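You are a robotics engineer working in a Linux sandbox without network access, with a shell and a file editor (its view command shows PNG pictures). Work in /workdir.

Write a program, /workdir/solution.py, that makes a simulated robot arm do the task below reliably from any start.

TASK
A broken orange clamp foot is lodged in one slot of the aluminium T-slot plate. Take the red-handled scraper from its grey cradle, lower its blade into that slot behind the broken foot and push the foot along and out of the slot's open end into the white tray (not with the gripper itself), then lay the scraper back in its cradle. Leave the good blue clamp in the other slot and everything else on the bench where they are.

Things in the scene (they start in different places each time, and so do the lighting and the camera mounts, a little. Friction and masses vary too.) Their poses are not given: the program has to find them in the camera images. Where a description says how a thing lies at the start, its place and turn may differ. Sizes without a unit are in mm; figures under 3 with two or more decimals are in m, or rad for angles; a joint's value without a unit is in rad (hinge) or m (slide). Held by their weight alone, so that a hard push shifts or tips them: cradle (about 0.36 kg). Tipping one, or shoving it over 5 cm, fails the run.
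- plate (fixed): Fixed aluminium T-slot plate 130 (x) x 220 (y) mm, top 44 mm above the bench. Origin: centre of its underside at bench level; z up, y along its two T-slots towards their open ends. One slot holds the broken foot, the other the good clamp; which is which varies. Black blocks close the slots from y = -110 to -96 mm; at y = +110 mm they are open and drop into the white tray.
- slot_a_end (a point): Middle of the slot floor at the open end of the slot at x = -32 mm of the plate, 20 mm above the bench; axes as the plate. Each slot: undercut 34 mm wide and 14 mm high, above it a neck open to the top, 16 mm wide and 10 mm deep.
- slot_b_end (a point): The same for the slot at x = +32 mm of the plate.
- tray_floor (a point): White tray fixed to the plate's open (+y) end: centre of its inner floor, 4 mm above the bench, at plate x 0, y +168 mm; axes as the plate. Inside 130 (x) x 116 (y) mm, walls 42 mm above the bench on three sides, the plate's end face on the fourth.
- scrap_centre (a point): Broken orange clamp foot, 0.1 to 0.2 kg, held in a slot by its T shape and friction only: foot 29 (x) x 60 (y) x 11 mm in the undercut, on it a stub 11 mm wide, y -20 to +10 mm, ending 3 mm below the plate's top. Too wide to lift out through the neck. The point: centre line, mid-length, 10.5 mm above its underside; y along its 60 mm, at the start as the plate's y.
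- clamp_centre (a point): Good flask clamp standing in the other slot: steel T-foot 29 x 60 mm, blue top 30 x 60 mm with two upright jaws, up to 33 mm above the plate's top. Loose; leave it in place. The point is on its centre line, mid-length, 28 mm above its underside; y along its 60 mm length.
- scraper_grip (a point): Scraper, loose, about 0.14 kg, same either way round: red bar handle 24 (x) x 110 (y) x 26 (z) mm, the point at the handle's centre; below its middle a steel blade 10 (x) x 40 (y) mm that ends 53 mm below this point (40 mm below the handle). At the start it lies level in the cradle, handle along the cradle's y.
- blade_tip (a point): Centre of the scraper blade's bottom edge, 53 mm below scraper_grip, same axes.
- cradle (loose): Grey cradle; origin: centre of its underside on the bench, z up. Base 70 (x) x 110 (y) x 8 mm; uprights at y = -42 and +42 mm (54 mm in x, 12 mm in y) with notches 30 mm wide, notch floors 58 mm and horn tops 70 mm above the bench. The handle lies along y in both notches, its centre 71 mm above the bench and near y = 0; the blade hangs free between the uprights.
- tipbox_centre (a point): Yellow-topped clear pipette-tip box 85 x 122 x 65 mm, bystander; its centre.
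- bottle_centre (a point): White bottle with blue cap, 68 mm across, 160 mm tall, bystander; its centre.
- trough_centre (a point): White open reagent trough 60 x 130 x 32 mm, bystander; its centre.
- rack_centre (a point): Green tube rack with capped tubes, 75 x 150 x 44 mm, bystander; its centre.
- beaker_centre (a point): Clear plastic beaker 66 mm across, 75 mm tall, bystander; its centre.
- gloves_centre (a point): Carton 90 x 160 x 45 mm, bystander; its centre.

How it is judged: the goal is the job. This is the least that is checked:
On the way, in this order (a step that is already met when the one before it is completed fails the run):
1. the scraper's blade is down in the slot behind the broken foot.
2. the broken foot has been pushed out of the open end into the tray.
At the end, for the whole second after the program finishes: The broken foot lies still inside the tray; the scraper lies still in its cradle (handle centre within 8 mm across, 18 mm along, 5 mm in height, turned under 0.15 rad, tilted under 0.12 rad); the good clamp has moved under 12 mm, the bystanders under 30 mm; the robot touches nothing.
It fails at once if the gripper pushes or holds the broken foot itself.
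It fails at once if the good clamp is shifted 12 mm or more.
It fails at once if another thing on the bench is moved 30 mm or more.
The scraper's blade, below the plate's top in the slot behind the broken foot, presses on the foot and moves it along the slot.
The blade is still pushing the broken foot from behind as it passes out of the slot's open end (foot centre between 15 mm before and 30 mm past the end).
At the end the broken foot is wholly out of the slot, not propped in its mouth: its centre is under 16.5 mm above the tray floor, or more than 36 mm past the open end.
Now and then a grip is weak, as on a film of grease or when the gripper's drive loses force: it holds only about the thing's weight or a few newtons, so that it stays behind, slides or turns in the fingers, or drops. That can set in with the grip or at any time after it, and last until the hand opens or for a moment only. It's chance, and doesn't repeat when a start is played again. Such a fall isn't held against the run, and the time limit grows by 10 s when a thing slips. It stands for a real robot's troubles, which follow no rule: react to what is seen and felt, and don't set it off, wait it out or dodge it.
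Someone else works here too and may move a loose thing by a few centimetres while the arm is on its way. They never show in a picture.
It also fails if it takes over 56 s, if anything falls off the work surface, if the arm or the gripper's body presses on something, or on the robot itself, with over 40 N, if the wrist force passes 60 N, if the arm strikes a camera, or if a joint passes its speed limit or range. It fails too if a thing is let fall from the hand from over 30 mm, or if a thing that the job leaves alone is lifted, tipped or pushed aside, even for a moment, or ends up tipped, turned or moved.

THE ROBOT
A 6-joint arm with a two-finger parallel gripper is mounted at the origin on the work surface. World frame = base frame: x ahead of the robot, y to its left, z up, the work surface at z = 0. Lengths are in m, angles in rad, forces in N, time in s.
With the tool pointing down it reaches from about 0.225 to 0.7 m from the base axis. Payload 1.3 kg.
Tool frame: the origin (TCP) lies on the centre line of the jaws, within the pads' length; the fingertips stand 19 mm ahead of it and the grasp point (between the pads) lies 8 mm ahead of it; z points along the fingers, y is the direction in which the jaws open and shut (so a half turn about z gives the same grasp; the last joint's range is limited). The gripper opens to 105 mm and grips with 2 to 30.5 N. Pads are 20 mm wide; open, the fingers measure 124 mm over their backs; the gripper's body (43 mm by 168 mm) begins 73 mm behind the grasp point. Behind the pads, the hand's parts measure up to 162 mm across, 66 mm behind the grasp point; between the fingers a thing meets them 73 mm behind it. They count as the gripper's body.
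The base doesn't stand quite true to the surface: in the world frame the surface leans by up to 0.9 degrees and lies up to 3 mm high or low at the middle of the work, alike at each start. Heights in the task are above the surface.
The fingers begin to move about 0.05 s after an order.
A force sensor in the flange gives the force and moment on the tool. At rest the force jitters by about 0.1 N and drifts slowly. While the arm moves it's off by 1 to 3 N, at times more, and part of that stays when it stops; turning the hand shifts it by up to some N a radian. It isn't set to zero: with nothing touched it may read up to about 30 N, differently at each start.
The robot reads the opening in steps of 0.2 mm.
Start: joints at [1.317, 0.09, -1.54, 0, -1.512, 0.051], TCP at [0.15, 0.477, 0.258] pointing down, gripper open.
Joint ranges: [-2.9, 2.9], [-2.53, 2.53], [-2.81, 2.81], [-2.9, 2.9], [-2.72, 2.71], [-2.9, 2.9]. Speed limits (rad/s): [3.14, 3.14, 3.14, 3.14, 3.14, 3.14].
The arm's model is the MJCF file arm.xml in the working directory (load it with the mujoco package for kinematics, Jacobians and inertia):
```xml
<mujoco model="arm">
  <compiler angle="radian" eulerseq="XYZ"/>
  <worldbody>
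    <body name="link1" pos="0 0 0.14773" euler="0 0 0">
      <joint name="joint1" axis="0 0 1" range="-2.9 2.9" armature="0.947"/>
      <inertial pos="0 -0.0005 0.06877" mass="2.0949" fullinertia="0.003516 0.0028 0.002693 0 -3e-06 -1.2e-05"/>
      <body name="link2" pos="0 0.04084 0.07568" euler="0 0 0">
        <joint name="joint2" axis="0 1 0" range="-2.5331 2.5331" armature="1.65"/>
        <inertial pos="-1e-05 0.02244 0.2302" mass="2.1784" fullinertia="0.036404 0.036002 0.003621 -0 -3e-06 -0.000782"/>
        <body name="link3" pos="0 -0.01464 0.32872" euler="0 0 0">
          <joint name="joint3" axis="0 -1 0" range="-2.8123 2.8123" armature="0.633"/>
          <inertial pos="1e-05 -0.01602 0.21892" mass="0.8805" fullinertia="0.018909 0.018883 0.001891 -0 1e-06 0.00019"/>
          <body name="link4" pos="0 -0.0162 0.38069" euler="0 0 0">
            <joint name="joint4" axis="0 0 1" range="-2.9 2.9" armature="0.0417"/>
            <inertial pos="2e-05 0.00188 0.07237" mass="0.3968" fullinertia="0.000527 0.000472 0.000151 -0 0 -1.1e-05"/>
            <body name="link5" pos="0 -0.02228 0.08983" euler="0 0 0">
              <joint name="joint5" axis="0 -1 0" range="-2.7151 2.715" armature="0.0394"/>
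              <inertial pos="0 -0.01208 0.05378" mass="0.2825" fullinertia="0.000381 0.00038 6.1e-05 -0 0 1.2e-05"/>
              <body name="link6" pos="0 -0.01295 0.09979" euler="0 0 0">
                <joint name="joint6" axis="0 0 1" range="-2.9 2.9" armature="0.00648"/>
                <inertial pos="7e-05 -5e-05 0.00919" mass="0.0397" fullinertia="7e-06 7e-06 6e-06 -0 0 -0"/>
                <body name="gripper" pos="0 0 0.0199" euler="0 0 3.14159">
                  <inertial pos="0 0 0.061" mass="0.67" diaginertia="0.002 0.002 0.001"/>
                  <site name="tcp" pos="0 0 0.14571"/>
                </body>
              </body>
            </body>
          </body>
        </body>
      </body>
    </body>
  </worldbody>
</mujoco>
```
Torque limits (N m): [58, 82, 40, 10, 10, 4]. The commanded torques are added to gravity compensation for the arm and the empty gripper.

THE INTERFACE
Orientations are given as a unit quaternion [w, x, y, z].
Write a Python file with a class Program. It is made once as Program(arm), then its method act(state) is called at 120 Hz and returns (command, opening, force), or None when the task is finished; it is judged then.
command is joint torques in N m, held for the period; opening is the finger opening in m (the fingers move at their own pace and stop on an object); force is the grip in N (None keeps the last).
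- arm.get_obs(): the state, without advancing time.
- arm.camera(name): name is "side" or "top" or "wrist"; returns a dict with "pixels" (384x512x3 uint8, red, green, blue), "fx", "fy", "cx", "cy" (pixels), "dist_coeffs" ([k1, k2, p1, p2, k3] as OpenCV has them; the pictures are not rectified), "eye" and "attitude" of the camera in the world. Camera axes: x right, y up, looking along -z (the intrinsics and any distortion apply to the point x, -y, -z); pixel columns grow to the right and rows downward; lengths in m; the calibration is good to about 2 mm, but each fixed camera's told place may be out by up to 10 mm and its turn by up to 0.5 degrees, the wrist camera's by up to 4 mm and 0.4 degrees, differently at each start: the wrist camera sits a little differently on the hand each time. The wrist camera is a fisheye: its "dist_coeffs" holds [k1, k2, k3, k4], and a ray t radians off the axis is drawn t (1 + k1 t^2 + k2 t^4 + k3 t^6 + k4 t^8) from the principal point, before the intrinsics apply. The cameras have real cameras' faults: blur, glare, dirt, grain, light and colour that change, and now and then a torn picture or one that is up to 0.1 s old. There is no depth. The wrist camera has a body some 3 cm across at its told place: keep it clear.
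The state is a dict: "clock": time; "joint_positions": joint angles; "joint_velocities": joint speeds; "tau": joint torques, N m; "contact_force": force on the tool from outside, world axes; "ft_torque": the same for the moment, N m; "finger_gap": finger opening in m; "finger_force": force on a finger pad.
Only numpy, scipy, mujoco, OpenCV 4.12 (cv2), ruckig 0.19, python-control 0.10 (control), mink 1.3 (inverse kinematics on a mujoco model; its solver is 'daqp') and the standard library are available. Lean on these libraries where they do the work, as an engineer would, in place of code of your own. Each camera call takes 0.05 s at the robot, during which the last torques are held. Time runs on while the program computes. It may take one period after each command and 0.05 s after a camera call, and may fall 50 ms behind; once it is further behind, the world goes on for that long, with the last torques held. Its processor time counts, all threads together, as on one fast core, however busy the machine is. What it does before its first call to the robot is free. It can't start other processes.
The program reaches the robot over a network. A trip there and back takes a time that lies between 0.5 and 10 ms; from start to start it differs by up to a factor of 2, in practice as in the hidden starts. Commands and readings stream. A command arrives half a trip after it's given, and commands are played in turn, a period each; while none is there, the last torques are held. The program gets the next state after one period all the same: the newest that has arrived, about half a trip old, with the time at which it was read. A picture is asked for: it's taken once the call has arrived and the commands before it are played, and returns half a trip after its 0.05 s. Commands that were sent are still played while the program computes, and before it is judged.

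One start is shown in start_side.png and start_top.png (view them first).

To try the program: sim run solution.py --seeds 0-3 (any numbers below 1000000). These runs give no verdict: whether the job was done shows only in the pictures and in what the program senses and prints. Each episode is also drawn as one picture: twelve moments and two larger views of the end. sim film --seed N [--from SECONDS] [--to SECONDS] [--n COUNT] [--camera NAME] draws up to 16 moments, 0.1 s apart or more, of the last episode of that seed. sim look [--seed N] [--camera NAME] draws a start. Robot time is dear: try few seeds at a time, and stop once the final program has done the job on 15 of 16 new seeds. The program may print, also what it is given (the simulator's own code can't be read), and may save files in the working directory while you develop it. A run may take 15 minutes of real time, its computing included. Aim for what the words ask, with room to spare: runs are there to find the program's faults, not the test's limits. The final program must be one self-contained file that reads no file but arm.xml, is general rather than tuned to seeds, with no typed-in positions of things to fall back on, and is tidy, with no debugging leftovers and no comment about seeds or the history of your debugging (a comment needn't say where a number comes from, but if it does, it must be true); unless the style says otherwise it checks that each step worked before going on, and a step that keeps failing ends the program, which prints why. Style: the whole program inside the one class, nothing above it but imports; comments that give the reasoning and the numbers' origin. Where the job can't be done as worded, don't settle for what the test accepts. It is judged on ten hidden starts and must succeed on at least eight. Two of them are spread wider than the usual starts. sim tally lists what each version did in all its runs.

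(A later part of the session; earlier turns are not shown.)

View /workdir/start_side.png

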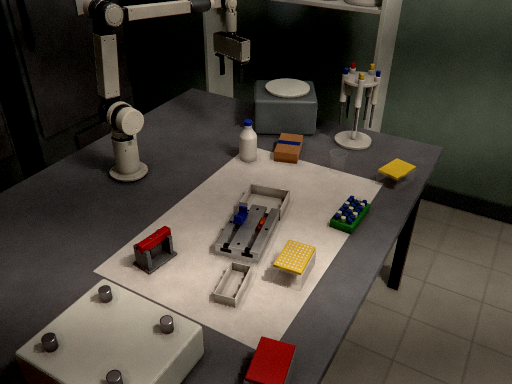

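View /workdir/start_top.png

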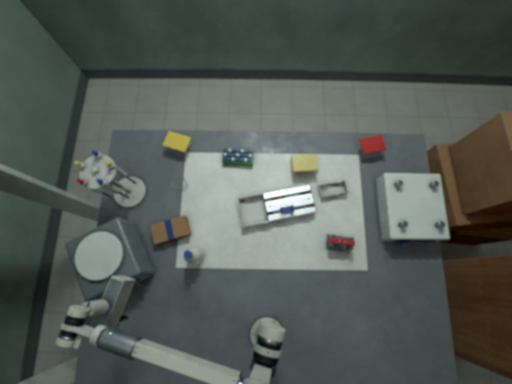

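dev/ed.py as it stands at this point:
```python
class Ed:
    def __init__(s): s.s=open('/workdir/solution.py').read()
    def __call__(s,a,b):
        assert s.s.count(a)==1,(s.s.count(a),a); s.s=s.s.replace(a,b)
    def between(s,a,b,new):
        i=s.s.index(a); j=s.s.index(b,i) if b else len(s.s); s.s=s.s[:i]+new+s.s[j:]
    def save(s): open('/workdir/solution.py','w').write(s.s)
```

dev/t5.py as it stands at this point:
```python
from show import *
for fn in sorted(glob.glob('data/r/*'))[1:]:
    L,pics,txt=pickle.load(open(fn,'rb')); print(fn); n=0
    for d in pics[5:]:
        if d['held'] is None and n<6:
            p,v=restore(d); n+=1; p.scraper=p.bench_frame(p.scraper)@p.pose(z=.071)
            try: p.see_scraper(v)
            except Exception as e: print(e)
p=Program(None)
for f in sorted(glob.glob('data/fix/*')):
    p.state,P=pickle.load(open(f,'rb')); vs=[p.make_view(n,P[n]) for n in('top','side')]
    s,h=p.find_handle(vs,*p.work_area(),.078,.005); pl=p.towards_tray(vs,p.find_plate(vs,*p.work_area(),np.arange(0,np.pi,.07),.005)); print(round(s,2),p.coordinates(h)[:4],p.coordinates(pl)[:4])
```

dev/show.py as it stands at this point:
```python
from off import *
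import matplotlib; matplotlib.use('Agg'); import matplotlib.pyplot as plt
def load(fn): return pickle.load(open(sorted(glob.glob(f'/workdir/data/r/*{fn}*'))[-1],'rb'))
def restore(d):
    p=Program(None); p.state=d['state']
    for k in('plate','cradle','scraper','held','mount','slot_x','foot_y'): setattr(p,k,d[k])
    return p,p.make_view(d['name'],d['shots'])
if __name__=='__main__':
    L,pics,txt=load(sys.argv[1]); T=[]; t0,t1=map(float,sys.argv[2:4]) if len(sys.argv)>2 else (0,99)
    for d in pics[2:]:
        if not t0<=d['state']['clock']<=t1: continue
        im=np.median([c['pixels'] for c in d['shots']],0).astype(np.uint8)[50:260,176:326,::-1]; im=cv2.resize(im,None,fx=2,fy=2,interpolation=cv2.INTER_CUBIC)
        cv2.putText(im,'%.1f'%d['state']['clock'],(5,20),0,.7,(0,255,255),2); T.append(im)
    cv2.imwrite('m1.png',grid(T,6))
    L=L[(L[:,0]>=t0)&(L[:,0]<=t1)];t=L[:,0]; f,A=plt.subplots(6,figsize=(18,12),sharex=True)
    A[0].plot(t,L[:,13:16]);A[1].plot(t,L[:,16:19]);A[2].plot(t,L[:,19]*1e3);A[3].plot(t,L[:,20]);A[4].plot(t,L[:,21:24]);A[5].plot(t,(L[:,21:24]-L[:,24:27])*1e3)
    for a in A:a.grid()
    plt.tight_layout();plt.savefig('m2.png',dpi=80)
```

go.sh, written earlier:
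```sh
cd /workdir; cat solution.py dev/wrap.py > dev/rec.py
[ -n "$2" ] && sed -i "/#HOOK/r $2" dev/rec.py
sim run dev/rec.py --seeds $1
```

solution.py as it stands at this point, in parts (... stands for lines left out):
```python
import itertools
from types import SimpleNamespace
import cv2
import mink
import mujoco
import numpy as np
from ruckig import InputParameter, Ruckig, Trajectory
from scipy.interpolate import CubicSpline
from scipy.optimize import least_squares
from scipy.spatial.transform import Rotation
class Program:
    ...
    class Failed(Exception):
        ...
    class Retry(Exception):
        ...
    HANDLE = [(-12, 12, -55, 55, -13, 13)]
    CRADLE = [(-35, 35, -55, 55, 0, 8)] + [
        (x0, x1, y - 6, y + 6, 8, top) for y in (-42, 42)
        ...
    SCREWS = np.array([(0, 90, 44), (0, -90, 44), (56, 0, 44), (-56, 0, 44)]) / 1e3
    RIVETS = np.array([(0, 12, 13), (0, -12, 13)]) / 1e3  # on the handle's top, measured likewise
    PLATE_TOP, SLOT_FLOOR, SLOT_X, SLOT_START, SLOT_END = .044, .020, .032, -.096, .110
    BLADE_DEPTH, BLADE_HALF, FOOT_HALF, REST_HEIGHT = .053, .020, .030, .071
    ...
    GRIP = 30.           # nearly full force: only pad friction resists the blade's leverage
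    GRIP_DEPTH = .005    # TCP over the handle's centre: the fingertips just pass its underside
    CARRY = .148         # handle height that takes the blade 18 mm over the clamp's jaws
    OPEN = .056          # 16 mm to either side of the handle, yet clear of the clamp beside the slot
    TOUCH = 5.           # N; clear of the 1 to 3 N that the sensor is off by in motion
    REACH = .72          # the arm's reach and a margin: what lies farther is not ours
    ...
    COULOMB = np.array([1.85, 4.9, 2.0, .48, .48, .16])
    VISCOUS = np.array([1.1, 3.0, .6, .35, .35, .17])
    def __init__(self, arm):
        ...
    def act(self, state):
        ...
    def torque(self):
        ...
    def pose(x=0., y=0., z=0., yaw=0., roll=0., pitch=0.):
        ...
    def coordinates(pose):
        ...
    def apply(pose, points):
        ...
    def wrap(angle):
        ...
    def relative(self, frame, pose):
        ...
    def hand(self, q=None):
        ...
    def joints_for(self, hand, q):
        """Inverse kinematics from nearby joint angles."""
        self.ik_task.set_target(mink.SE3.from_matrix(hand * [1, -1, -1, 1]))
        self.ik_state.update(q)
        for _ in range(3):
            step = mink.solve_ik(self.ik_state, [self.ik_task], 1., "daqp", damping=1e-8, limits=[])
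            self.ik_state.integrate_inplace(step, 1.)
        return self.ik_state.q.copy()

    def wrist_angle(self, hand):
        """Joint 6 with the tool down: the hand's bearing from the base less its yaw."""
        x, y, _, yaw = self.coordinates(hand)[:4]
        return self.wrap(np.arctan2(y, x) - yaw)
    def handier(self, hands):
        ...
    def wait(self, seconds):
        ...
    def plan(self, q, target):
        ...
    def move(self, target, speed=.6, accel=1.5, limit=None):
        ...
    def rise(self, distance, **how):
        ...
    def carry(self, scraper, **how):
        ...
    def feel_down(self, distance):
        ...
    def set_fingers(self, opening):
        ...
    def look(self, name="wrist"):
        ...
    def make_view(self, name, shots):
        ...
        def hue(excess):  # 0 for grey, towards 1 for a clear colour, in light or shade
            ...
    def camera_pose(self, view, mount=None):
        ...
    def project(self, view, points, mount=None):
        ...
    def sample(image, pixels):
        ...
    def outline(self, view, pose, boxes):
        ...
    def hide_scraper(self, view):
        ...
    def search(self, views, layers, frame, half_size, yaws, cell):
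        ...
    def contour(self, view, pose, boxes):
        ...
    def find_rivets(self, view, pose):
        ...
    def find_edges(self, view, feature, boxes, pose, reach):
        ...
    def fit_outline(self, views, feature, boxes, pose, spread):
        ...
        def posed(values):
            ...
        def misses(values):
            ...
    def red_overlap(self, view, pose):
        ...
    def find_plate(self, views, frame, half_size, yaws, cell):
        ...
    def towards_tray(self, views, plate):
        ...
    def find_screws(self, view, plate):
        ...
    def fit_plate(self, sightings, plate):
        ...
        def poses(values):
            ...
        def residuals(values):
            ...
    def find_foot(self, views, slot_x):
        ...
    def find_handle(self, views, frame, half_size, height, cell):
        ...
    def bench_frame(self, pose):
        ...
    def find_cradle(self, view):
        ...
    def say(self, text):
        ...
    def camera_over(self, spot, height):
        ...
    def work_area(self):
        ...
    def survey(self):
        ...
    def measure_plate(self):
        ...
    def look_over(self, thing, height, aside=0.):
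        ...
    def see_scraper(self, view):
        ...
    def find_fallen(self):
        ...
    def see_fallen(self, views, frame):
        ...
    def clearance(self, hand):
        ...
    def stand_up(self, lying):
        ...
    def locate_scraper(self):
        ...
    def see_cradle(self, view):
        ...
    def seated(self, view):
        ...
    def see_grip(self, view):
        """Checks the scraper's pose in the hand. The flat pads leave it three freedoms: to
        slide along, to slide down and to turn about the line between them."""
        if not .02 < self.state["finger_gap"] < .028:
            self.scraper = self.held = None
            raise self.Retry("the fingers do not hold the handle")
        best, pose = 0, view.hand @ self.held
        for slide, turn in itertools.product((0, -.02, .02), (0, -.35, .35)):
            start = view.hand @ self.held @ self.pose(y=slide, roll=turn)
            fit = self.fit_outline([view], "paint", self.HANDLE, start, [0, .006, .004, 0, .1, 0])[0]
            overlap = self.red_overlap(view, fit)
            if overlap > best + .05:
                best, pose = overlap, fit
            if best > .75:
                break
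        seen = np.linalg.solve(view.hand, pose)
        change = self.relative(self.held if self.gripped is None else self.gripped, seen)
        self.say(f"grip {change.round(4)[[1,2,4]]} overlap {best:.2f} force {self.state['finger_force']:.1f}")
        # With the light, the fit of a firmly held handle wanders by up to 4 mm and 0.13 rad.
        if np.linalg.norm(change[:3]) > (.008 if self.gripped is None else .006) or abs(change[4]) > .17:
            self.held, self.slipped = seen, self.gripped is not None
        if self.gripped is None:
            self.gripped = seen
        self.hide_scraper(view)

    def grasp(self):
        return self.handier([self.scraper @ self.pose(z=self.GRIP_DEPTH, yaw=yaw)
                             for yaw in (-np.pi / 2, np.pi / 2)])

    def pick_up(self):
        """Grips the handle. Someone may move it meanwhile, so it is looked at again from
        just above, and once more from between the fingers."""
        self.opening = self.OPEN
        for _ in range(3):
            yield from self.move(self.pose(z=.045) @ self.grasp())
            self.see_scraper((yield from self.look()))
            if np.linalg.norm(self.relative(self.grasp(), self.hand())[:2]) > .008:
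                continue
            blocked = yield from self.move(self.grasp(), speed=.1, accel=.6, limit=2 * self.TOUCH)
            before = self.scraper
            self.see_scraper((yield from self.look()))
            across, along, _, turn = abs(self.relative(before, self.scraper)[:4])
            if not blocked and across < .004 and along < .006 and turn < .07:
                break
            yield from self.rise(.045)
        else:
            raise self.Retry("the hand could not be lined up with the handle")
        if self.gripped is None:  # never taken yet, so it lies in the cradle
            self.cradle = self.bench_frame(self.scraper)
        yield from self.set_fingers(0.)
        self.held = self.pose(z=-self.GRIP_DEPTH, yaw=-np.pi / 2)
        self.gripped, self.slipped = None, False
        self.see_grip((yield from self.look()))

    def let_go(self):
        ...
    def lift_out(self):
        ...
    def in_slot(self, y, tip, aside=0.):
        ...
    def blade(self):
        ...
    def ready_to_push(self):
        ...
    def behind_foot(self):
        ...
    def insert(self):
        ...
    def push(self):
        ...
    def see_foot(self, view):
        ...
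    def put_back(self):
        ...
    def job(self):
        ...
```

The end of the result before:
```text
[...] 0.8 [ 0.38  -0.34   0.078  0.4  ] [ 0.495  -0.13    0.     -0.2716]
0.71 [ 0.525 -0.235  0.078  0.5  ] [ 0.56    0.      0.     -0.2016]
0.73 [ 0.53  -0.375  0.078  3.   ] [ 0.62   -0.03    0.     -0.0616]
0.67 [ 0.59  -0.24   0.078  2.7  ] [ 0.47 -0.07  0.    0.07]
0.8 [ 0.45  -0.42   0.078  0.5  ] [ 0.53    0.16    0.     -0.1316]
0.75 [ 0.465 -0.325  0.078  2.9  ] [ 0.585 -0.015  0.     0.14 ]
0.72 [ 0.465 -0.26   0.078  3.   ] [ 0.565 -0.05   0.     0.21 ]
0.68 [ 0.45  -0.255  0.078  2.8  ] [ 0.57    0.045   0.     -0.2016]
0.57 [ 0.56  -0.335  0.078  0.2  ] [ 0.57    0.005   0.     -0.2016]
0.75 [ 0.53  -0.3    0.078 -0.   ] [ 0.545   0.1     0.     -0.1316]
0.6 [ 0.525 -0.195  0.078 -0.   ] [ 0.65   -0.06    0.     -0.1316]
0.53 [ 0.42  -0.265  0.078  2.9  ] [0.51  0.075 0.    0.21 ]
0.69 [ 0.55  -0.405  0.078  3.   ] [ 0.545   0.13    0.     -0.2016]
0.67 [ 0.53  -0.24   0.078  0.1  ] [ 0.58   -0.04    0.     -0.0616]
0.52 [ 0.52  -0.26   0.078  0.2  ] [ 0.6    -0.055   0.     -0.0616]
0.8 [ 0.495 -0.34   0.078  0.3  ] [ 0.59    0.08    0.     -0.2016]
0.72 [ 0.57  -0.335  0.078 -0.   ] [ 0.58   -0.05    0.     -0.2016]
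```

```bash
cd /workdir; python - <<'E'
import sys; sys.path.insert(0,'dev')
from ed import Ed
R=Ed()
R("""        pose = self.fit_outline([view], "paint", self.HANDLE, guess @ self.pose(z=-.01),
                                [.01, .01, 0, .1, 0, 0])[0]
        overlap""","""        # With one end hidden by the hand the search slides along, so the last pose competes.
        fits = [self.fit_outline([view], "paint", self.HANDLE, start, [.01, .01, 0, .1, 0, 0])[0]
                for start in (self.scraper, guess @ self.pose(z=-.01))]
        pose = max(fits, key=lambda fit: self.red_overlap(view, fit))
        overlap""")
R.save()
E
python dev/t5.py | grep scraper | awk '{print $NF}' | sort | head -5
cat > dev/hook_drop.py <<'E'
    def insert(s):
        if not hasattr(s,'_drop'): s._drop=s.state['clock']+np.random.default_rng().uniform(.35,1.1); print('test drop at',s._drop)
        yield from super().insert()
    def torque(s):
        t=s.state['clock']-getattr(s,'_drop',1e9)
        if 0<t<.25: s.opening=.03
        elif .25<=t<.6 and s.opening==.03: s.opening=0.
        return super().torque()
E
bash dev/go.sh 3-5 dev/hook_drop.py
```

```text
0.73
0.79
0.82
0.82
0.83
seed 3: ran (19.88 s, 0.3 s of it while the program computed)
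  peaks (forces smoothed over 0.04 s; joint_speed as a share of its limit): {'wrist_N': 2.27, 'joint_speed': 0.76}
  printed:
      5.6 s  plate [ 0.6057 -0.078  -0.0009  0.0418  0.0068 -0.0025] mount [ 0.0012 -0.0002 -0.0013 -0.      0.0007  0.0002] foot 0.032 0.0040 0.92 7/7
      7.1 s  scraper [ 0.4224 -0.275   0.0684  2.9196 -0.0072  0.0007] overlap 0.88
      8.0 s  scraper [ 0.4226 -0.2747  0.0684  2.917  -0.0072  0.0006] overlap 0.91
      9.1 s  scraper [ 0.4234 -0.2748  0.0684  2.9238 -0.0072  0.0007] overlap 0.95
      9.6 s  grip [-0.0017 -0.003  -0.016 ] overlap 0.97 force 30.0
     10.6 s  grip [-0.0004 -0.0005  0.001 ] overlap 0.98 force 30.0
    test drop at 11.325908860997947
     12.1 s  trying again: the fingers do not hold the handle
     16.2 s  fallen [ 0.0419 -0.145   0.0335  0.3909  0.5694  0.    ] overlap 0.85 rivets 0 blade [2.07 1.12]
     18.4 s  cradle [ 0.0013  0.004  -0.      0.0015  0.     -0.    ] 0.78
     18.4 s  options []
    Giving up at 18.4 s: the fallen scraper lies where the hand cannot take it
    data/r/1799216147523.pkl
seed 4: ran (36.81 s, 0.53 s of it while the program computed)
  peaks (forces smoothed over 0.04 s; joint_speed as a share of its limit): {'wrist_N': 5.02, 'joint_speed': 0.77}
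  printed:
      5.8 s  plate [ 0.5687  0.0061 -0.0027 -0.2053  0.0024 -0.0037] mount [ 0.0013  0.0009 -0.0035  0.0002  0.0003  0.0009] foot 0.032 0.0230 0.91 8/8
      7.1 s  scraper [ 0.534  -0.239   0.0678  0.4762 -0.0005 -0.0043] overlap 0.89
      8.1 s  scraper [ 0.5342 -0.2382  0.0678  0.4748 -0.0005 -0.0043] overlap 0.92
      9.1 s  scraper [ 0.5345 -0.238   0.0678 -2.6776  0.0004  0.0043] overlap 0.91
      9.6 s  grip [-0.002  -0.0042 -0.0128] overlap 0.97 force 30.0
     10.7 s  grip [0.0004 0.0003 0.0158] overlap 0.93 force 30.0
    test drop at 11.691213635189794
     12.0 s  trying again: the fingers do not hold the handle
     15.7 s  fallen [ 0.0318 -0.0645  0.0733 -0.0223  0.0517  0.    ] overlap 0.91 rivets 4 blade [1.87 0.96]
     16.8 s  scraper [ 0.5866 -0.0636  0.0706  2.9066 -0.0541  0.0032] overlap 0.93
     17.8 s  scraper [ 0.5871 -0.0639  0.0706  2.9099 -0.0025  0.0036] overlap 0.91
     18.8 s  scraper [ 0.5869 -0.0638  0.0706  2.9112 -0.0025  0.0036] overlap 0.82
     19.3 s  grip [-0.0012 -0.0033  0.0462] overlap 0.90 force 29.9
     21.2 s  grip [ 0.0003  0.0006 -0.0065] overlap 0.91 force 29.9
     21.2 s  push False [ 0.0327 -0.0119  0.0235]
     22.8 s  grip [ 0.      0.0005 -0.0156] overlap 0.92 force 29.9
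     22.8 s  push False [0.0327 0.0352 0.0235]
     25.1 s  grip [-0.      0.0006 -0.0203] overlap 0.85 force 30.0
     25.1 s  push False [0.0327 0.118  0.0235]
     26.2 s  grip [-0.      0.0006 -0.0256] overlap 0.87 force 30.0
     26.2 s  tray 0.94 0.1560
     27.3 s  grip [-0.0003  0.0007 -0.0375] overlap 0.84 force 30.0
     29.0 s  grip [ 0.0004  0.0006 -0.0226] overlap 0.91 force 30.0
     29.0 s  cradle [ 0.0014  0.0034 -0.      0.0313  0.      0.    ] 0.61
     32.2 s  laid True 0.0704
     35.2 s  scraper [ 0.534  -0.2349  0.0678  0.5036 -0.0006 -0.0043] overlap 0.91
     35.2 s  cradle [-0.0016  0.0005  0.     -0.0234  0.      0.    ] 0.80
     35.2 s  seated 0.0012 0.0008 0.032
     35.2 s  the foot is in the tray and the scraper in its cradle
    data/r/1799216163856.pkl
seed 5: stopped at 55.01 s: the program stopped with an error, or used up its computing time (55.01 s, 0.71 s of it while the program computed)
  peaks (forces smoothed over 0.04 s; joint_speed as a share of its limit): {'wrist_N': 9.36, 'joint_speed': 0.76}
  printed:
    Traceback (most recent call last):
      File "/workdir/dev/rec.py", line 1007, in act
        s._fn=getattr(s,'_fn',f'data/r/{_t.time_ns()//10**6}.pkl'); print(s._fn); _p.dump((np.array(s._log),s._pics,s._txt),open(s._fn,'wb'))
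                                                                                  ~~~~~~~^^^^^^^^^^^^^^^^^^^^^^^^^^^^^^^^^^^^^^^^^^^^^^^^^^^^
    OSError: [Errno 27] File too large
      5.7 s  plate [ 0.6254 -0.0358 -0.0022 -0.1096  0.0041  0.004 ] mount [ 0.      0.0026 -0.0023 -0.     -0.0008 -0.0001] foot -0.032 0.0160 0.90 8/8
      7.2 s  scraper [ 0.5335 -0.3737  0.0676  3.0423 -0.0041 -0.0039] overlap 0.89
      8.2 s  scraper [ 0.5339 -0.3729  0.0676  3.0324 -0.0041 -0.004 ] overlap 0.90
      9.3 s  scraper [ 0.5341 -0.3728  0.0676  3.0258 -0.0041 -0.004 ] overlap 0.94
      9.7 s  grip [-0.0008 -0.0023  0.0062] overlap 0.96 force 30.0
     10.8 s  grip [-0.      0.0001 -0.0035] overlap 0.91 force 30.0
    test drop at 11.76141757219607
     12.3 s  trying again: the fingers do not hold the handle
     16.0 s  fallen [-0.022  -0.0347  0.0714  0.0056 -0.0248 -0.    ] overlap 0.87 rivets 4 blade [1.09 2.11]
     17.0 s  scraper [ 0.6002 -0.0679  0.0691  3.0495 -0.0042 -0.0039] overlap 0.92
     17.9 s  scraper [ 0.6002 -0.0674  0.0691  3.0351 -0.0041 -0.0039] overlap 0.93
     19.0 s  scraper [ 0.6    -0.0687  0.0691  3.0334 -0.0041 -0.004 ] overlap 0.93
     19.5 s  grip [-0.0097 -0.0134 -0.1039] overlap 0.83 force 29.2
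     21.1 s  grip [ 0.0002 -0.0007  0.0168] overlap 0.81 force 29.2
     21.1 s  push False [-0.0253 -0.0193  0.0086]
     22.8 s  grip [ 0.     -0.0005  0.0002] overlap 0.82 force 29.2
     22.8 s  push False [-0.0255  0.0347  0.0086]
     25.1 s  grip [0.0036 0.0046 0.0913] overlap 0.88 force 29.4
     25.1 s  push False [-0.0252  0.1172  0.0097]
     26.3 s  grip [0.0029 0.0031 0.074 ] overlap 0.87 force 29.5
     26.3 s  tray 0.93 0.1420
     26.7 s  trying again: the foot is not in the tray
     28.5 s  scraper [ 0.6128  0.0194  0.0691 -0.1178  0.0041  0.004 ] overlap 0.73
     29.5 s  scraper [ 0.619   0.0198  0.069  -0.1348  0.004   0.0041] overlap 0.82
     30.6 s  scraper [ 0.619   0.0199  0.069  -0.0912  0.0042  0.0039] overlap 0.89
     31.1 s  trying again: the fingers do not hold the handle
     35.3 s  fallen [-0.0156  0.0534  0.0619  0.0006 -0.0283 -0.    ] overlap 0.84 rivets 3 blade [1.29 2.09]
     36.3 s  scraper [ 0.617   0.0186  0.0599  3.0447  0.0242 -0.0042] overlap 0.74
     37.3 s  scraper [ 0.6169  0.0158  0.0599 -0.1365  0.004   0.0041] overlap 0.81
     38.2 s  scraper [ 0.6171  0.0155  0.0599 -0.1124  0.0041  0.004 ] overlap 0.83
     39.3 s  scraper [ 0.617   0.0163  0.0599 -0.1264  0.004   0.004 ] overlap 0.82
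     40.2 s  scraper [ 0.6169  0.0152  0.0599 -0.117   0.0041  0.004 ] overlap 0.84
     41.3 s  scraper [ 0.6169  0.0162  0.0599 -0.129   0.004   0.004 ] overlap 0.82
     42.2 s  scraper [ 0.6171  0.0153  0.0599 -0.1154  0.0041  0.004 ] overlap 0.83
     42.9 s  trying again: the hand could not be lined up with the handle
     44.3 s  scraper [ 0.6169  0.0191  0.0599 -0.0969  0.0041  0.0039] overlap 0.72
     45.2 s  scraper [ 0.6169  0.0157  0.0599  3.0057 -0.004  -0.0041] overlap 0.81
     46.2 s  scraper [ 0.6171  0.0152  0.0599  3.0306 -0.0041 -0.004 ] overlap 0.85
     47.3 s  scraper [ 0.617   0.0166  0.0599  3.0148 -0.004  -0.004 ] overlap 0.81
     48.1 s  scraper [ 0.6171  0.0153  0.0599  3.0237 -0.0041 -0.004 ] overlap 0.83
     49.3 s  scraper [ 0.6169  0.0165  0.0599  3.0095 -0.004  -0.0041] overlap 0.83
     50.2 s  scraper [ 0.6171  0.0151  0.0599  3.0314 -0.0041 -0.004 ] overlap 0.83
     50.9 s  trying again: the hand could not be lined up with the handle
     52.3 s  scraper [ 0.6172  0.0191  0.0599  3.0436 -0.0041 -0.0039] overlap 0.74
     53.2 s  scraper [ 0.617   0.0159  0.0599 -0.1377  0.004   0.0041] overlap 0.81
     54.1 s  scraper [ 0.6171  0.0153  0.0599 -0.1126  0.0041  0.004 ] overlap 0.84
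    data/r/1799216192198.pkl
seed 3 drawn, picture: /workdir/pics/film_40_3.png
seed 4 drawn, picture: /workdir/pics/film_40_4.png
seed 5 drawn, picture: /workdir/pics/film_40_5.png
3 run
```

```bash
cd /workdir; ls -la data/r | tail -4; rm data/r/1799216192198.pkl; python dev/show.py 147523 11 20; sim film --seed 5 --from 11.6 --to 31 --n 16 --camera wrist;  sim film --seed 3 --from 11.2 --to 12.3 --n 12 --camera side
```

View /workdir/m1.png

View /workdir/pics/film_40_5.png

```text
-rw-r--r-- 1 agent agent 46901909 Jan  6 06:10 1799215815925.pkl
-rw-r--r-- 1 agent agent 30511074 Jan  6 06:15 1799216147523.pkl
-rw-r--r-- 1 agent agent 48615005 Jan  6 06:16 1799216163856.pkl
-rw-r--r-- 1 agent agent 67108864 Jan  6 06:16 1799216192198.pkl
picture: /workdir/pics/part_0_5.png
picture: /workdir/pics/part_1_3.png
```

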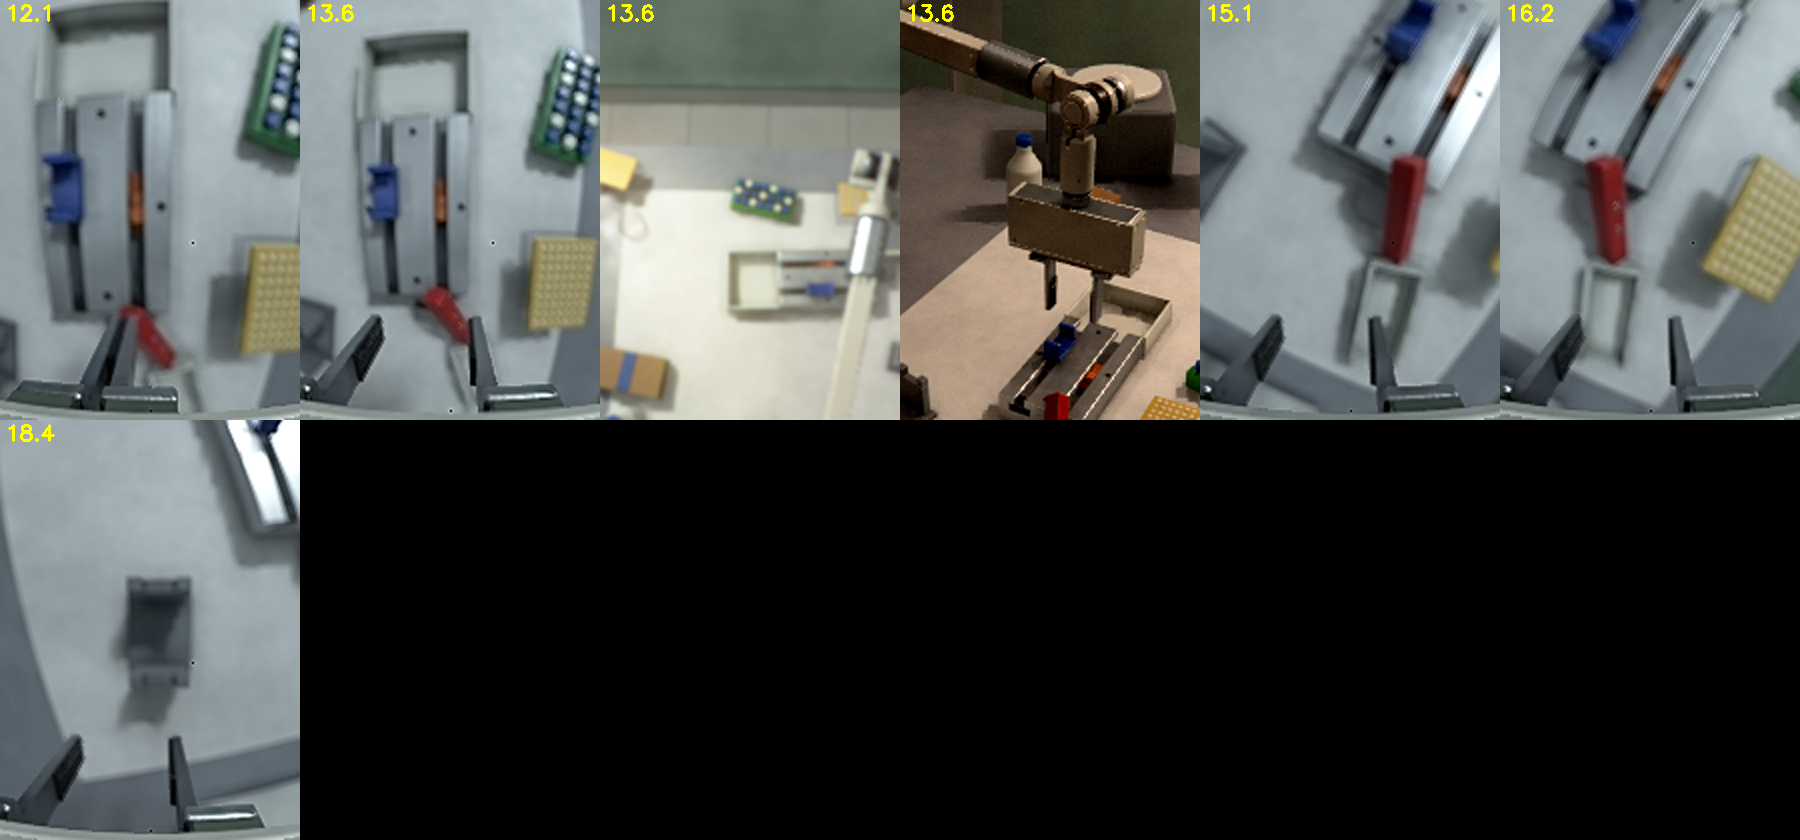

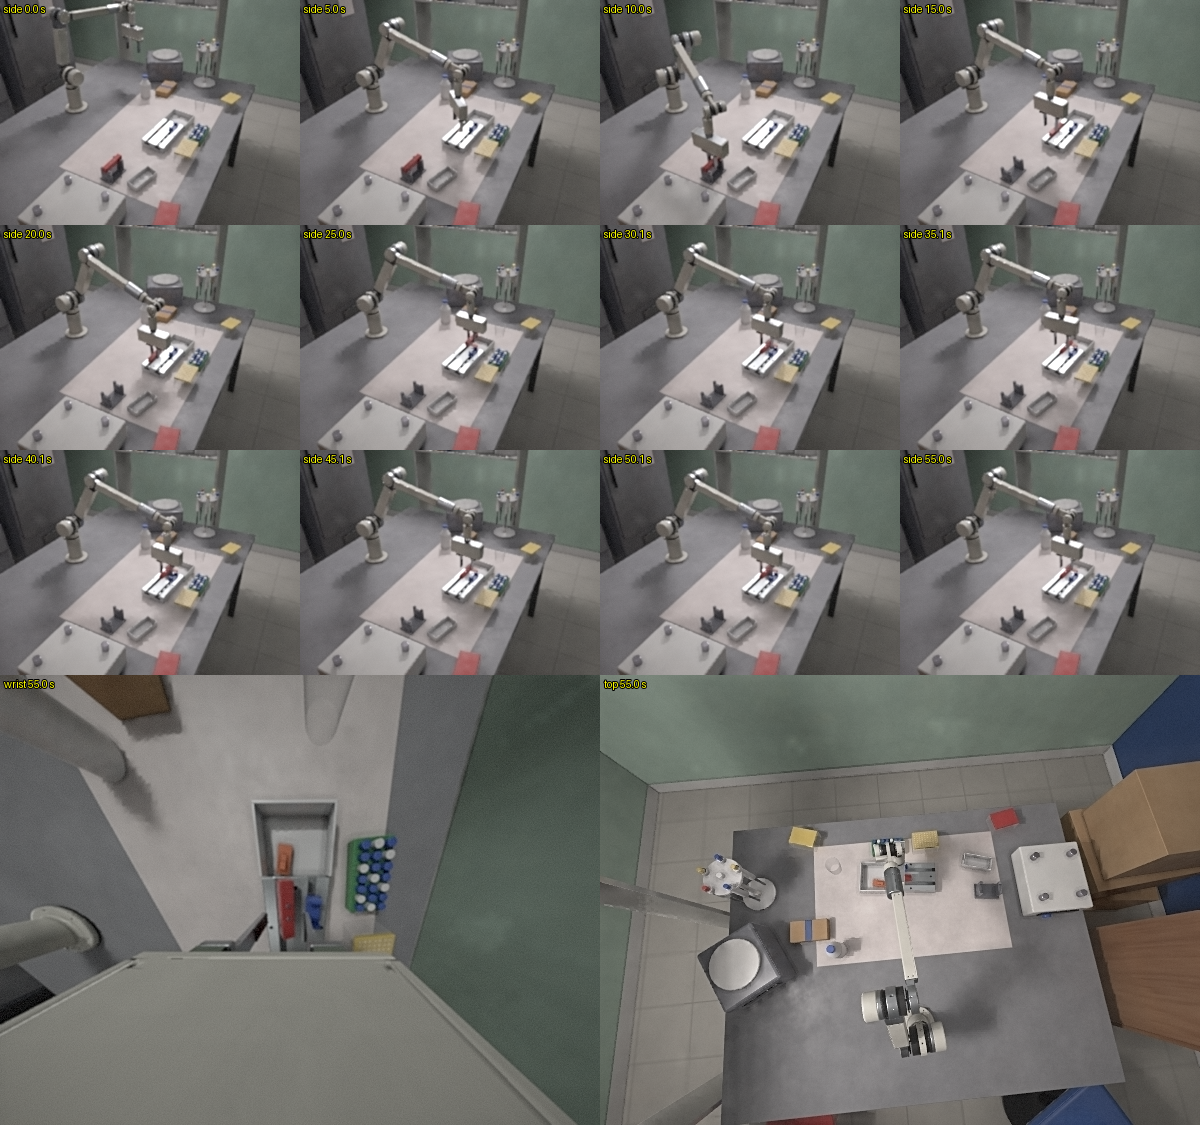

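```bash
cd /workdir; python - <<'E'
import sys; sys.path.insert(0,'dev')
from ed import Ed
R=Ed()
R.between("    def grasp(self)","    def pick_up",'''    def grasp(self):
        """The hand pose and the opening to take the upright scraper with."""
        scraper, opening = self.scraper, self.OPEN
        x, y, z, yaw = self.relative(self.plate, scraper)[:4]
        lean = abs(abs(x) - self.SLOT_X)
        if lean < .024 and abs(y) < self.SLOT_END and z < .085 and abs(yaw) < .25:
            # In a slot it may lean, its handle up to 15 mm aside. Jaws that close on the
            # slot's centre line set it upright; 70 mm is as wide as the clamp allows.
            scraper = self.plate @ self.pose(np.sign(x) * self.SLOT_X, y, self.SLOT_FLOOR + self.BLADE_DEPTH)
            opening = np.clip(2 * (lean + .022), self.OPEN, .07)
        return self.handier([scraper @ self.pose(z=self.GRIP_DEPTH, yaw=yaw)
                             for yaw in (-np.pi / 2, np.pi / 2)]), opening

''')
R.between("        self.opening = self.OPEN\n        for _ in range(3)","            before = self.scraper",'''        for _ in range(3):
            grasp, self.opening = self.grasp()
            yield from self.move(self.pose(z=.045) @ grasp)
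            self.see_scraper((yield from self.look()))
            grasp, self.opening = self.grasp()
            if np.linalg.norm(self.relative(grasp, self.hand())[:2]) > .008:
                continue
            blocked = yield from self.move(grasp, speed=.1, accel=.6, limit=2 * self.TOUCH)
''')
R("across < .004 and along < .006 and turn < .07","across < .005 and along < .007 and turn < .08")
R("""        if not .02 < self.state["finger_gap"] < .028:
            self.scraper = self.held = None
            raise self.Retry("the fingers do not hold the handle")
""","""        if abs(self.state["finger_gap"] - .024) > .0015:
            self.scraper = self.held = None
            raise self.Retry("the fingers do not hold the handle by its sides")
""")
R.save()
s=open('dev/wrap.py').read()
s=s.replace("print(s._fn); _p.dump","print(s._fn)\n            for d in s._pics:\n                if len(d['shots'])==3 and d['shots'][0] is not d['shots'][1]: a,b,c=[x['pixels'] for x in d['shots']]; d['shots']=[dict(d['shots'][2],pixels=np.maximum(np.minimum(a,b),np.minimum(np.maximum(a,b),c)))]*3\n            _p.dump").replace(">55 and",">65 and")
open('dev/wrap.py','w').write(s)
E
cat > dev/hook_drop.py <<'E'
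    def insert(s):
        s._armed=True
        yield from super().insert()
    def torque(s):
        if getattr(s,'_armed',0) and not hasattr(s,'_drop') and np.linalg.norm((s.hand()-s.cradle)[:2,3])>.055: s._drop=s.state['clock']; print('test drop',s._drop)
        t=s.state['clock']-getattr(s,'_drop',1e9)
        if 0<t<.25: s.opening=.03
        elif .25<=t<.6 and s.opening==.03: s.opening=0.
        return super().torque()
E
bash dev/go.sh 7,12,14 dev/hook_drop.py
```

```text
seed 7: stopped at 56.00 s: out of time (56.0 s, 0.46 s of it while the program computed)
  peaks (forces smoothed over 0.04 s; joint_speed as a share of its limit): {'wrist_N': 11.26, 'joint_speed': 0.78}
  printed:
      6.0 s  plate [ 0.5309  0.1635 -0.0007 -0.1339  0.005  -0.0025] mount [ 0.0023 -0.0006 -0.0011  0.0002  0.0013  0.0012] foot 0.032 0.0200 0.66 8/8
      7.6 s  scraper [ 0.4521 -0.4222  0.0674  0.5036  0.0025 -0.005 ] overlap 0.90
      8.6 s  scraper [ 0.4516 -0.4228  0.0674 -2.654  -0.0026  0.005 ] overlap 0.94
      9.6 s  scraper [ 0.4512 -0.4238  0.0674  0.5014  0.0025 -0.005 ] overlap 0.90
     10.1 s  grip [-0.0017 -0.006   0.0728] overlap 0.96 force 30.0
     11.2 s  grip [ 0.0009  0.0016 -0.0219] overlap 0.93 force 30.0
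    test drop 11.7417
     13.1 s  trying again: the fingers do not hold the handle by its sides
     17.3 s  fallen [ 0.0194 -0.3851  0.0085  1.2844  0.0644  0.    ] overlap 0.88 rivets 0 blade [0.66 2.51]
     18.7 s  cradle [-0.001  -0.003   0.     -0.0035  0.     -0.    ] 0.61
     18.7 s  options [array([0.0141, 0.015 ]), array([0.0144, 0.015 ]), array([0.0156, 0.015 ]), array([0.0159, 0.015 ])]
     23.1 s  surface -0.0029
     23.6 s  gap 0.0395
     27.1 s  notch 0.0268
     30.6 s  scraper [ 0.4552 -0.4253  0.0674  0.5037  0.0025 -0.005 ] overlap 0.90
     31.6 s  scraper [ 0.4548 -0.4258  0.0674  0.4901  0.0026 -0.005 ] overlap 0.93
     32.7 s  scraper [ 0.4543 -0.4265  0.0674  0.5008  0.0025 -0.005 ] overlap 0.89
     33.2 s  grip [-0.0023 -0.0068  0.0634] overlap 0.95 force 30.0
     34.3 s  grip [ 0.0016  0.0023 -0.0132] overlap 0.94 force 30.0
     36.2 s  grip [-0.0002  0.0019 -0.0982] overlap 0.94 force 30.0
     36.2 s  foot 0.0190 0.78
     38.6 s  insert True [ 0.0322 -0.0422  0.0221]
     39.8 s  grip [ 0.0016  0.0032 -0.0274] overlap 0.96 force 30.0
     39.8 s  push False [ 0.0322 -0.015   0.0251]
     41.4 s  grip [ 0.0017  0.0032 -0.0183] overlap 0.96 force 30.0
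     41.4 s  push False [0.0322 0.0352 0.0251]
     43.7 s  grip [ 0.0008  0.0021 -0.0087] overlap 0.95 force 30.0
     43.7 s  push False [0.0322 0.118  0.0251]
     44.9 s  grip [ 0.002   0.0036 -0.0155] overlap 0.95 force 30.0
     44.9 s  tray 0.94 0.1560
     46.0 s  grip [ 0.0002  0.002  -0.0655] overlap 0.96 force 30.0
     48.0 s  grip [ 0.0024  0.0034 -0.0016] overlap 0.89 force 30.0
     48.0 s  cradle [ 0.0004 -0.0026  0.      0.0056  0.      0.    ] 0.48
     50.8 s  laid True 0.0826
     51.7 s  grip [ 0.0017  0.0024 -0.0101] overlap 0.93 force 30.0
     52.8 s  grip [ 0.0024  0.0035 -0.0018] overlap 0.88 force 30.0
     52.8 s  cradle [-0.     -0.0013  0.     -0.0226  0.      0.    ] 0.48
     55.5 s  laid True 0.0827
seed 12: stopped at 76.00 s: out of time (76.0 s, 0.84 s of it while the program computed)
  peaks (forces smoothed over 0.04 s; joint_speed as a share of its limit): {'wrist_N': 11.68, 'joint_speed': 0.78}
  printed:
      5.9 s  plate [ 0.5549  0.1042 -0.0001 -0.1619  0.0082 -0.0053] mount [0.0014 0.0005 0.     0.0002 0.0002 0.001 ] foot 0.032 0.0370 0.92 8/8
      7.5 s  scraper [ 0.535  -0.3085  0.0678 -0.03    0.0074 -0.0064] overlap 0.90
      8.5 s  scraper [ 0.5348 -0.3088  0.0678 -0.0326  0.0074 -0.0063] overlap 0.90
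      9.5 s  scraper [ 0.5348 -0.3085  0.0678  3.1016 -0.0074  0.0063] overlap 0.88
     10.1 s  grip [-0.001  -0.0014 -0.0409] overlap 0.89 force 30.0
     11.0 s  trying again: the scraper stayed behind
     12.4 s  scraper [ 0.5353 -0.3083  0.0678  3.1131 -0.0074  0.0064] overlap 0.90
     13.3 s  scraper [ 0.5352 -0.3086  0.0678  3.1136 -0.0074  0.0064] overlap 0.90
     14.4 s  scraper [ 0.5351 -0.3085  0.0678 -0.0369  0.0074 -0.0063] overlap 0.88
     14.9 s  grip [-0.0007 -0.0012 -0.0276] overlap 0.89 force 30.0
     15.8 s  trying again: the scraper stayed behind
     17.2 s  scraper [ 0.5352 -0.3084  0.0678 -0.0282  0.0074 -0.0064] overlap 0.90
     18.2 s  scraper [ 0.535  -0.3087  0.0678  3.1119 -0.0074  0.0064] overlap 0.91
     19.2 s  scraper [ 0.5349 -0.3086  0.0678 -0.0393  0.0074 -0.0063] overlap 0.87
     19.7 s  grip [-0.001  -0.0014 -0.0399] overlap 0.89 force 30.0
     20.8 s  grip [0.0005 0.0004 0.0204] overlap 0.86 force 30.0
    test drop 21.3667
     22.5 s  trying again: the fingers do not hold the handle by its sides
     26.5 s  fallen [ 0.0415 -0.2214  0.0641  0.0598 -0.6171 -0.    ] overlap 0.62 rivets 2 blade [0.57 0.44]
     27.9 s  cradle [ 0.0003 -0.004   0.      0.0084  0.      0.    ] 0.94
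     27.9 s  options [array([0.0162, 0.015 ])]
     32.4 s  surface -0.0074
     33.1 s  gap 0.0004
     33.1 s  trying again: the fingers missed the fallen scraper's blade
     38.0 s  fallen [ 0.0413 -0.2214  0.0638  0.0928 -0.5668 -0.    ] overlap 0.61 rivets 2 blade [0.56 0.47]
     39.5 s  cradle [-0.0001 -0.0001  0.      0.0054  0.      0.    ] 0.93
     39.5 s  options [array([0.0162, 0.015 ])]
     43.9 s  surface -0.0058
     44.6 s  gap 0.0004
     44.6 s  trying again: the fingers missed the fallen scraper's blade
     49.4 s  fallen [ 0.0563 -0.1607  0.0134 -0.486   0.0065  0.    ] overlap 0.91 rivets 0 blade [2.   1.25]
     50.9 s  cradle [ 0.0002 -0.0001 -0.     -0.0044  0.      0.    ] 0.93
     50.9 s  options [array([0.0146, 0.015 ]), array([0.0115, 0.0103])]
     57.1 s  surface -0.0096
     57.6 s  gap 0.0397
     62.1 s  notch 0.0117
     65.0 s  scraper [ 0.5327 -0.3047  0.0678  3.102  -0.0074  0.0063] overlap 0.87
    data/r/1799216326831.pkl
     65.9 s  scraper [ 0.5326 -0.3046  0.0678  3.1073 -0.0074  0.0063] overlap 0.91
     67.0 s  scraper [ 0.5325 -0.3044  0.0678  3.1094 -0.0074  0.0063] overlap 0.96
     67.4 s  grip [-0.0008 -0.0011  0.0027] overlap 0.94 force 30.0
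     68.5 s  grip [-0.0005 -0.0006 -0.0127] overlap 0.91 force 30.0
     70.4 s  grip [-0.0005  0.0002 -0.0015] overlap 0.81 force 30.0
     70.4 s  foot 0.0380 0.92
     72.8 s  insert True [ 0.0321 -0.0254  0.0203]
     74.0 s  grip [0.0004 0.001  0.0246] overlap 0.89 force 30.0
     74.0 s  push False [0.0322 0.0019 0.0234]
     75.3 s  grip [0.0005 0.001  0.0279] overlap 0.89 force 30.0
     75.3 s  push False [0.0322 0.0351 0.0234]
seed 14: ran (30.95 s, 0.64 s of it while the program computed)
  peaks (forces smoothed over 0.04 s; joint_speed as a share of its limit): {'wrist_N': 22.79, 'joint_speed': 0.77}
  printed:
      5.7 s  plate [ 0.5076  0.0975 -0.0008  0.1801  0.0053 -0.0026] mount [ 0.0002 -0.0018 -0.0016  0.0002  0.0011  0.0007] foot -0.032 0.0230 0.92 7/7
      7.3 s  scraper [ 0.4188 -0.2711  0.068  -0.2685  0.0059 -0.    ] overlap 0.88
      8.2 s  scraper [ 0.4189 -0.271   0.068  -0.2762  0.0059  0.    ] overlap 0.89
      9.3 s  scraper [ 0.4195 -0.2709  0.068  -0.2666  0.0059 -0.    ] overlap 0.93
      9.8 s  grip [-0.0022 -0.0057  0.0345] overlap 0.94 force 30.0
     10.8 s  grip [0.0003 0.0002 0.0113] overlap 0.96 force 30.0
    test drop 11.4167
     12.4 s  trying again: the fingers do not hold the handle by its sides
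     16.4 s  fallen [-0.0683 -0.1719  0.0637 -0.2535 -0.5165 -0.    ] overlap 0.66 rivets 2 blade [1.18 0.41]
     17.8 s  cradle [-0.0017 -0.0079  0.     -0.0034  0.      0.    ] 0.92
     17.8 s  options [array([0.0161, 0.015 ])]
     22.2 s  surface -0.0061
     22.9 s  gap 0.0004
     22.9 s  trying again: the fingers missed the fallen scraper's blade
     28.0 s  fallen [-0.0643 -0.1624  0.0567 -0.1415 -0.7479 -0.    ] overlap 0.78 rivets 0 blade [1.4  0.52]
     29.4 s  cradle [ 0.     -0.0003  0.      0.0043  0.      0.    ] 0.91
     29.4 s  options [array([0.0011, 0.    ])]
    Giving up at 29.4 s: the fallen scraper lies where the hand cannot take it
    data/r/1799216282174.pkl
seed 7 drawn, picture: /workdir/pics/film_43_7.png
seed 12 drawn, picture: /workdir/pics/film_43_12.png
seed 14 drawn, picture: /workdir/pics/film_43_14.png
3 run
```

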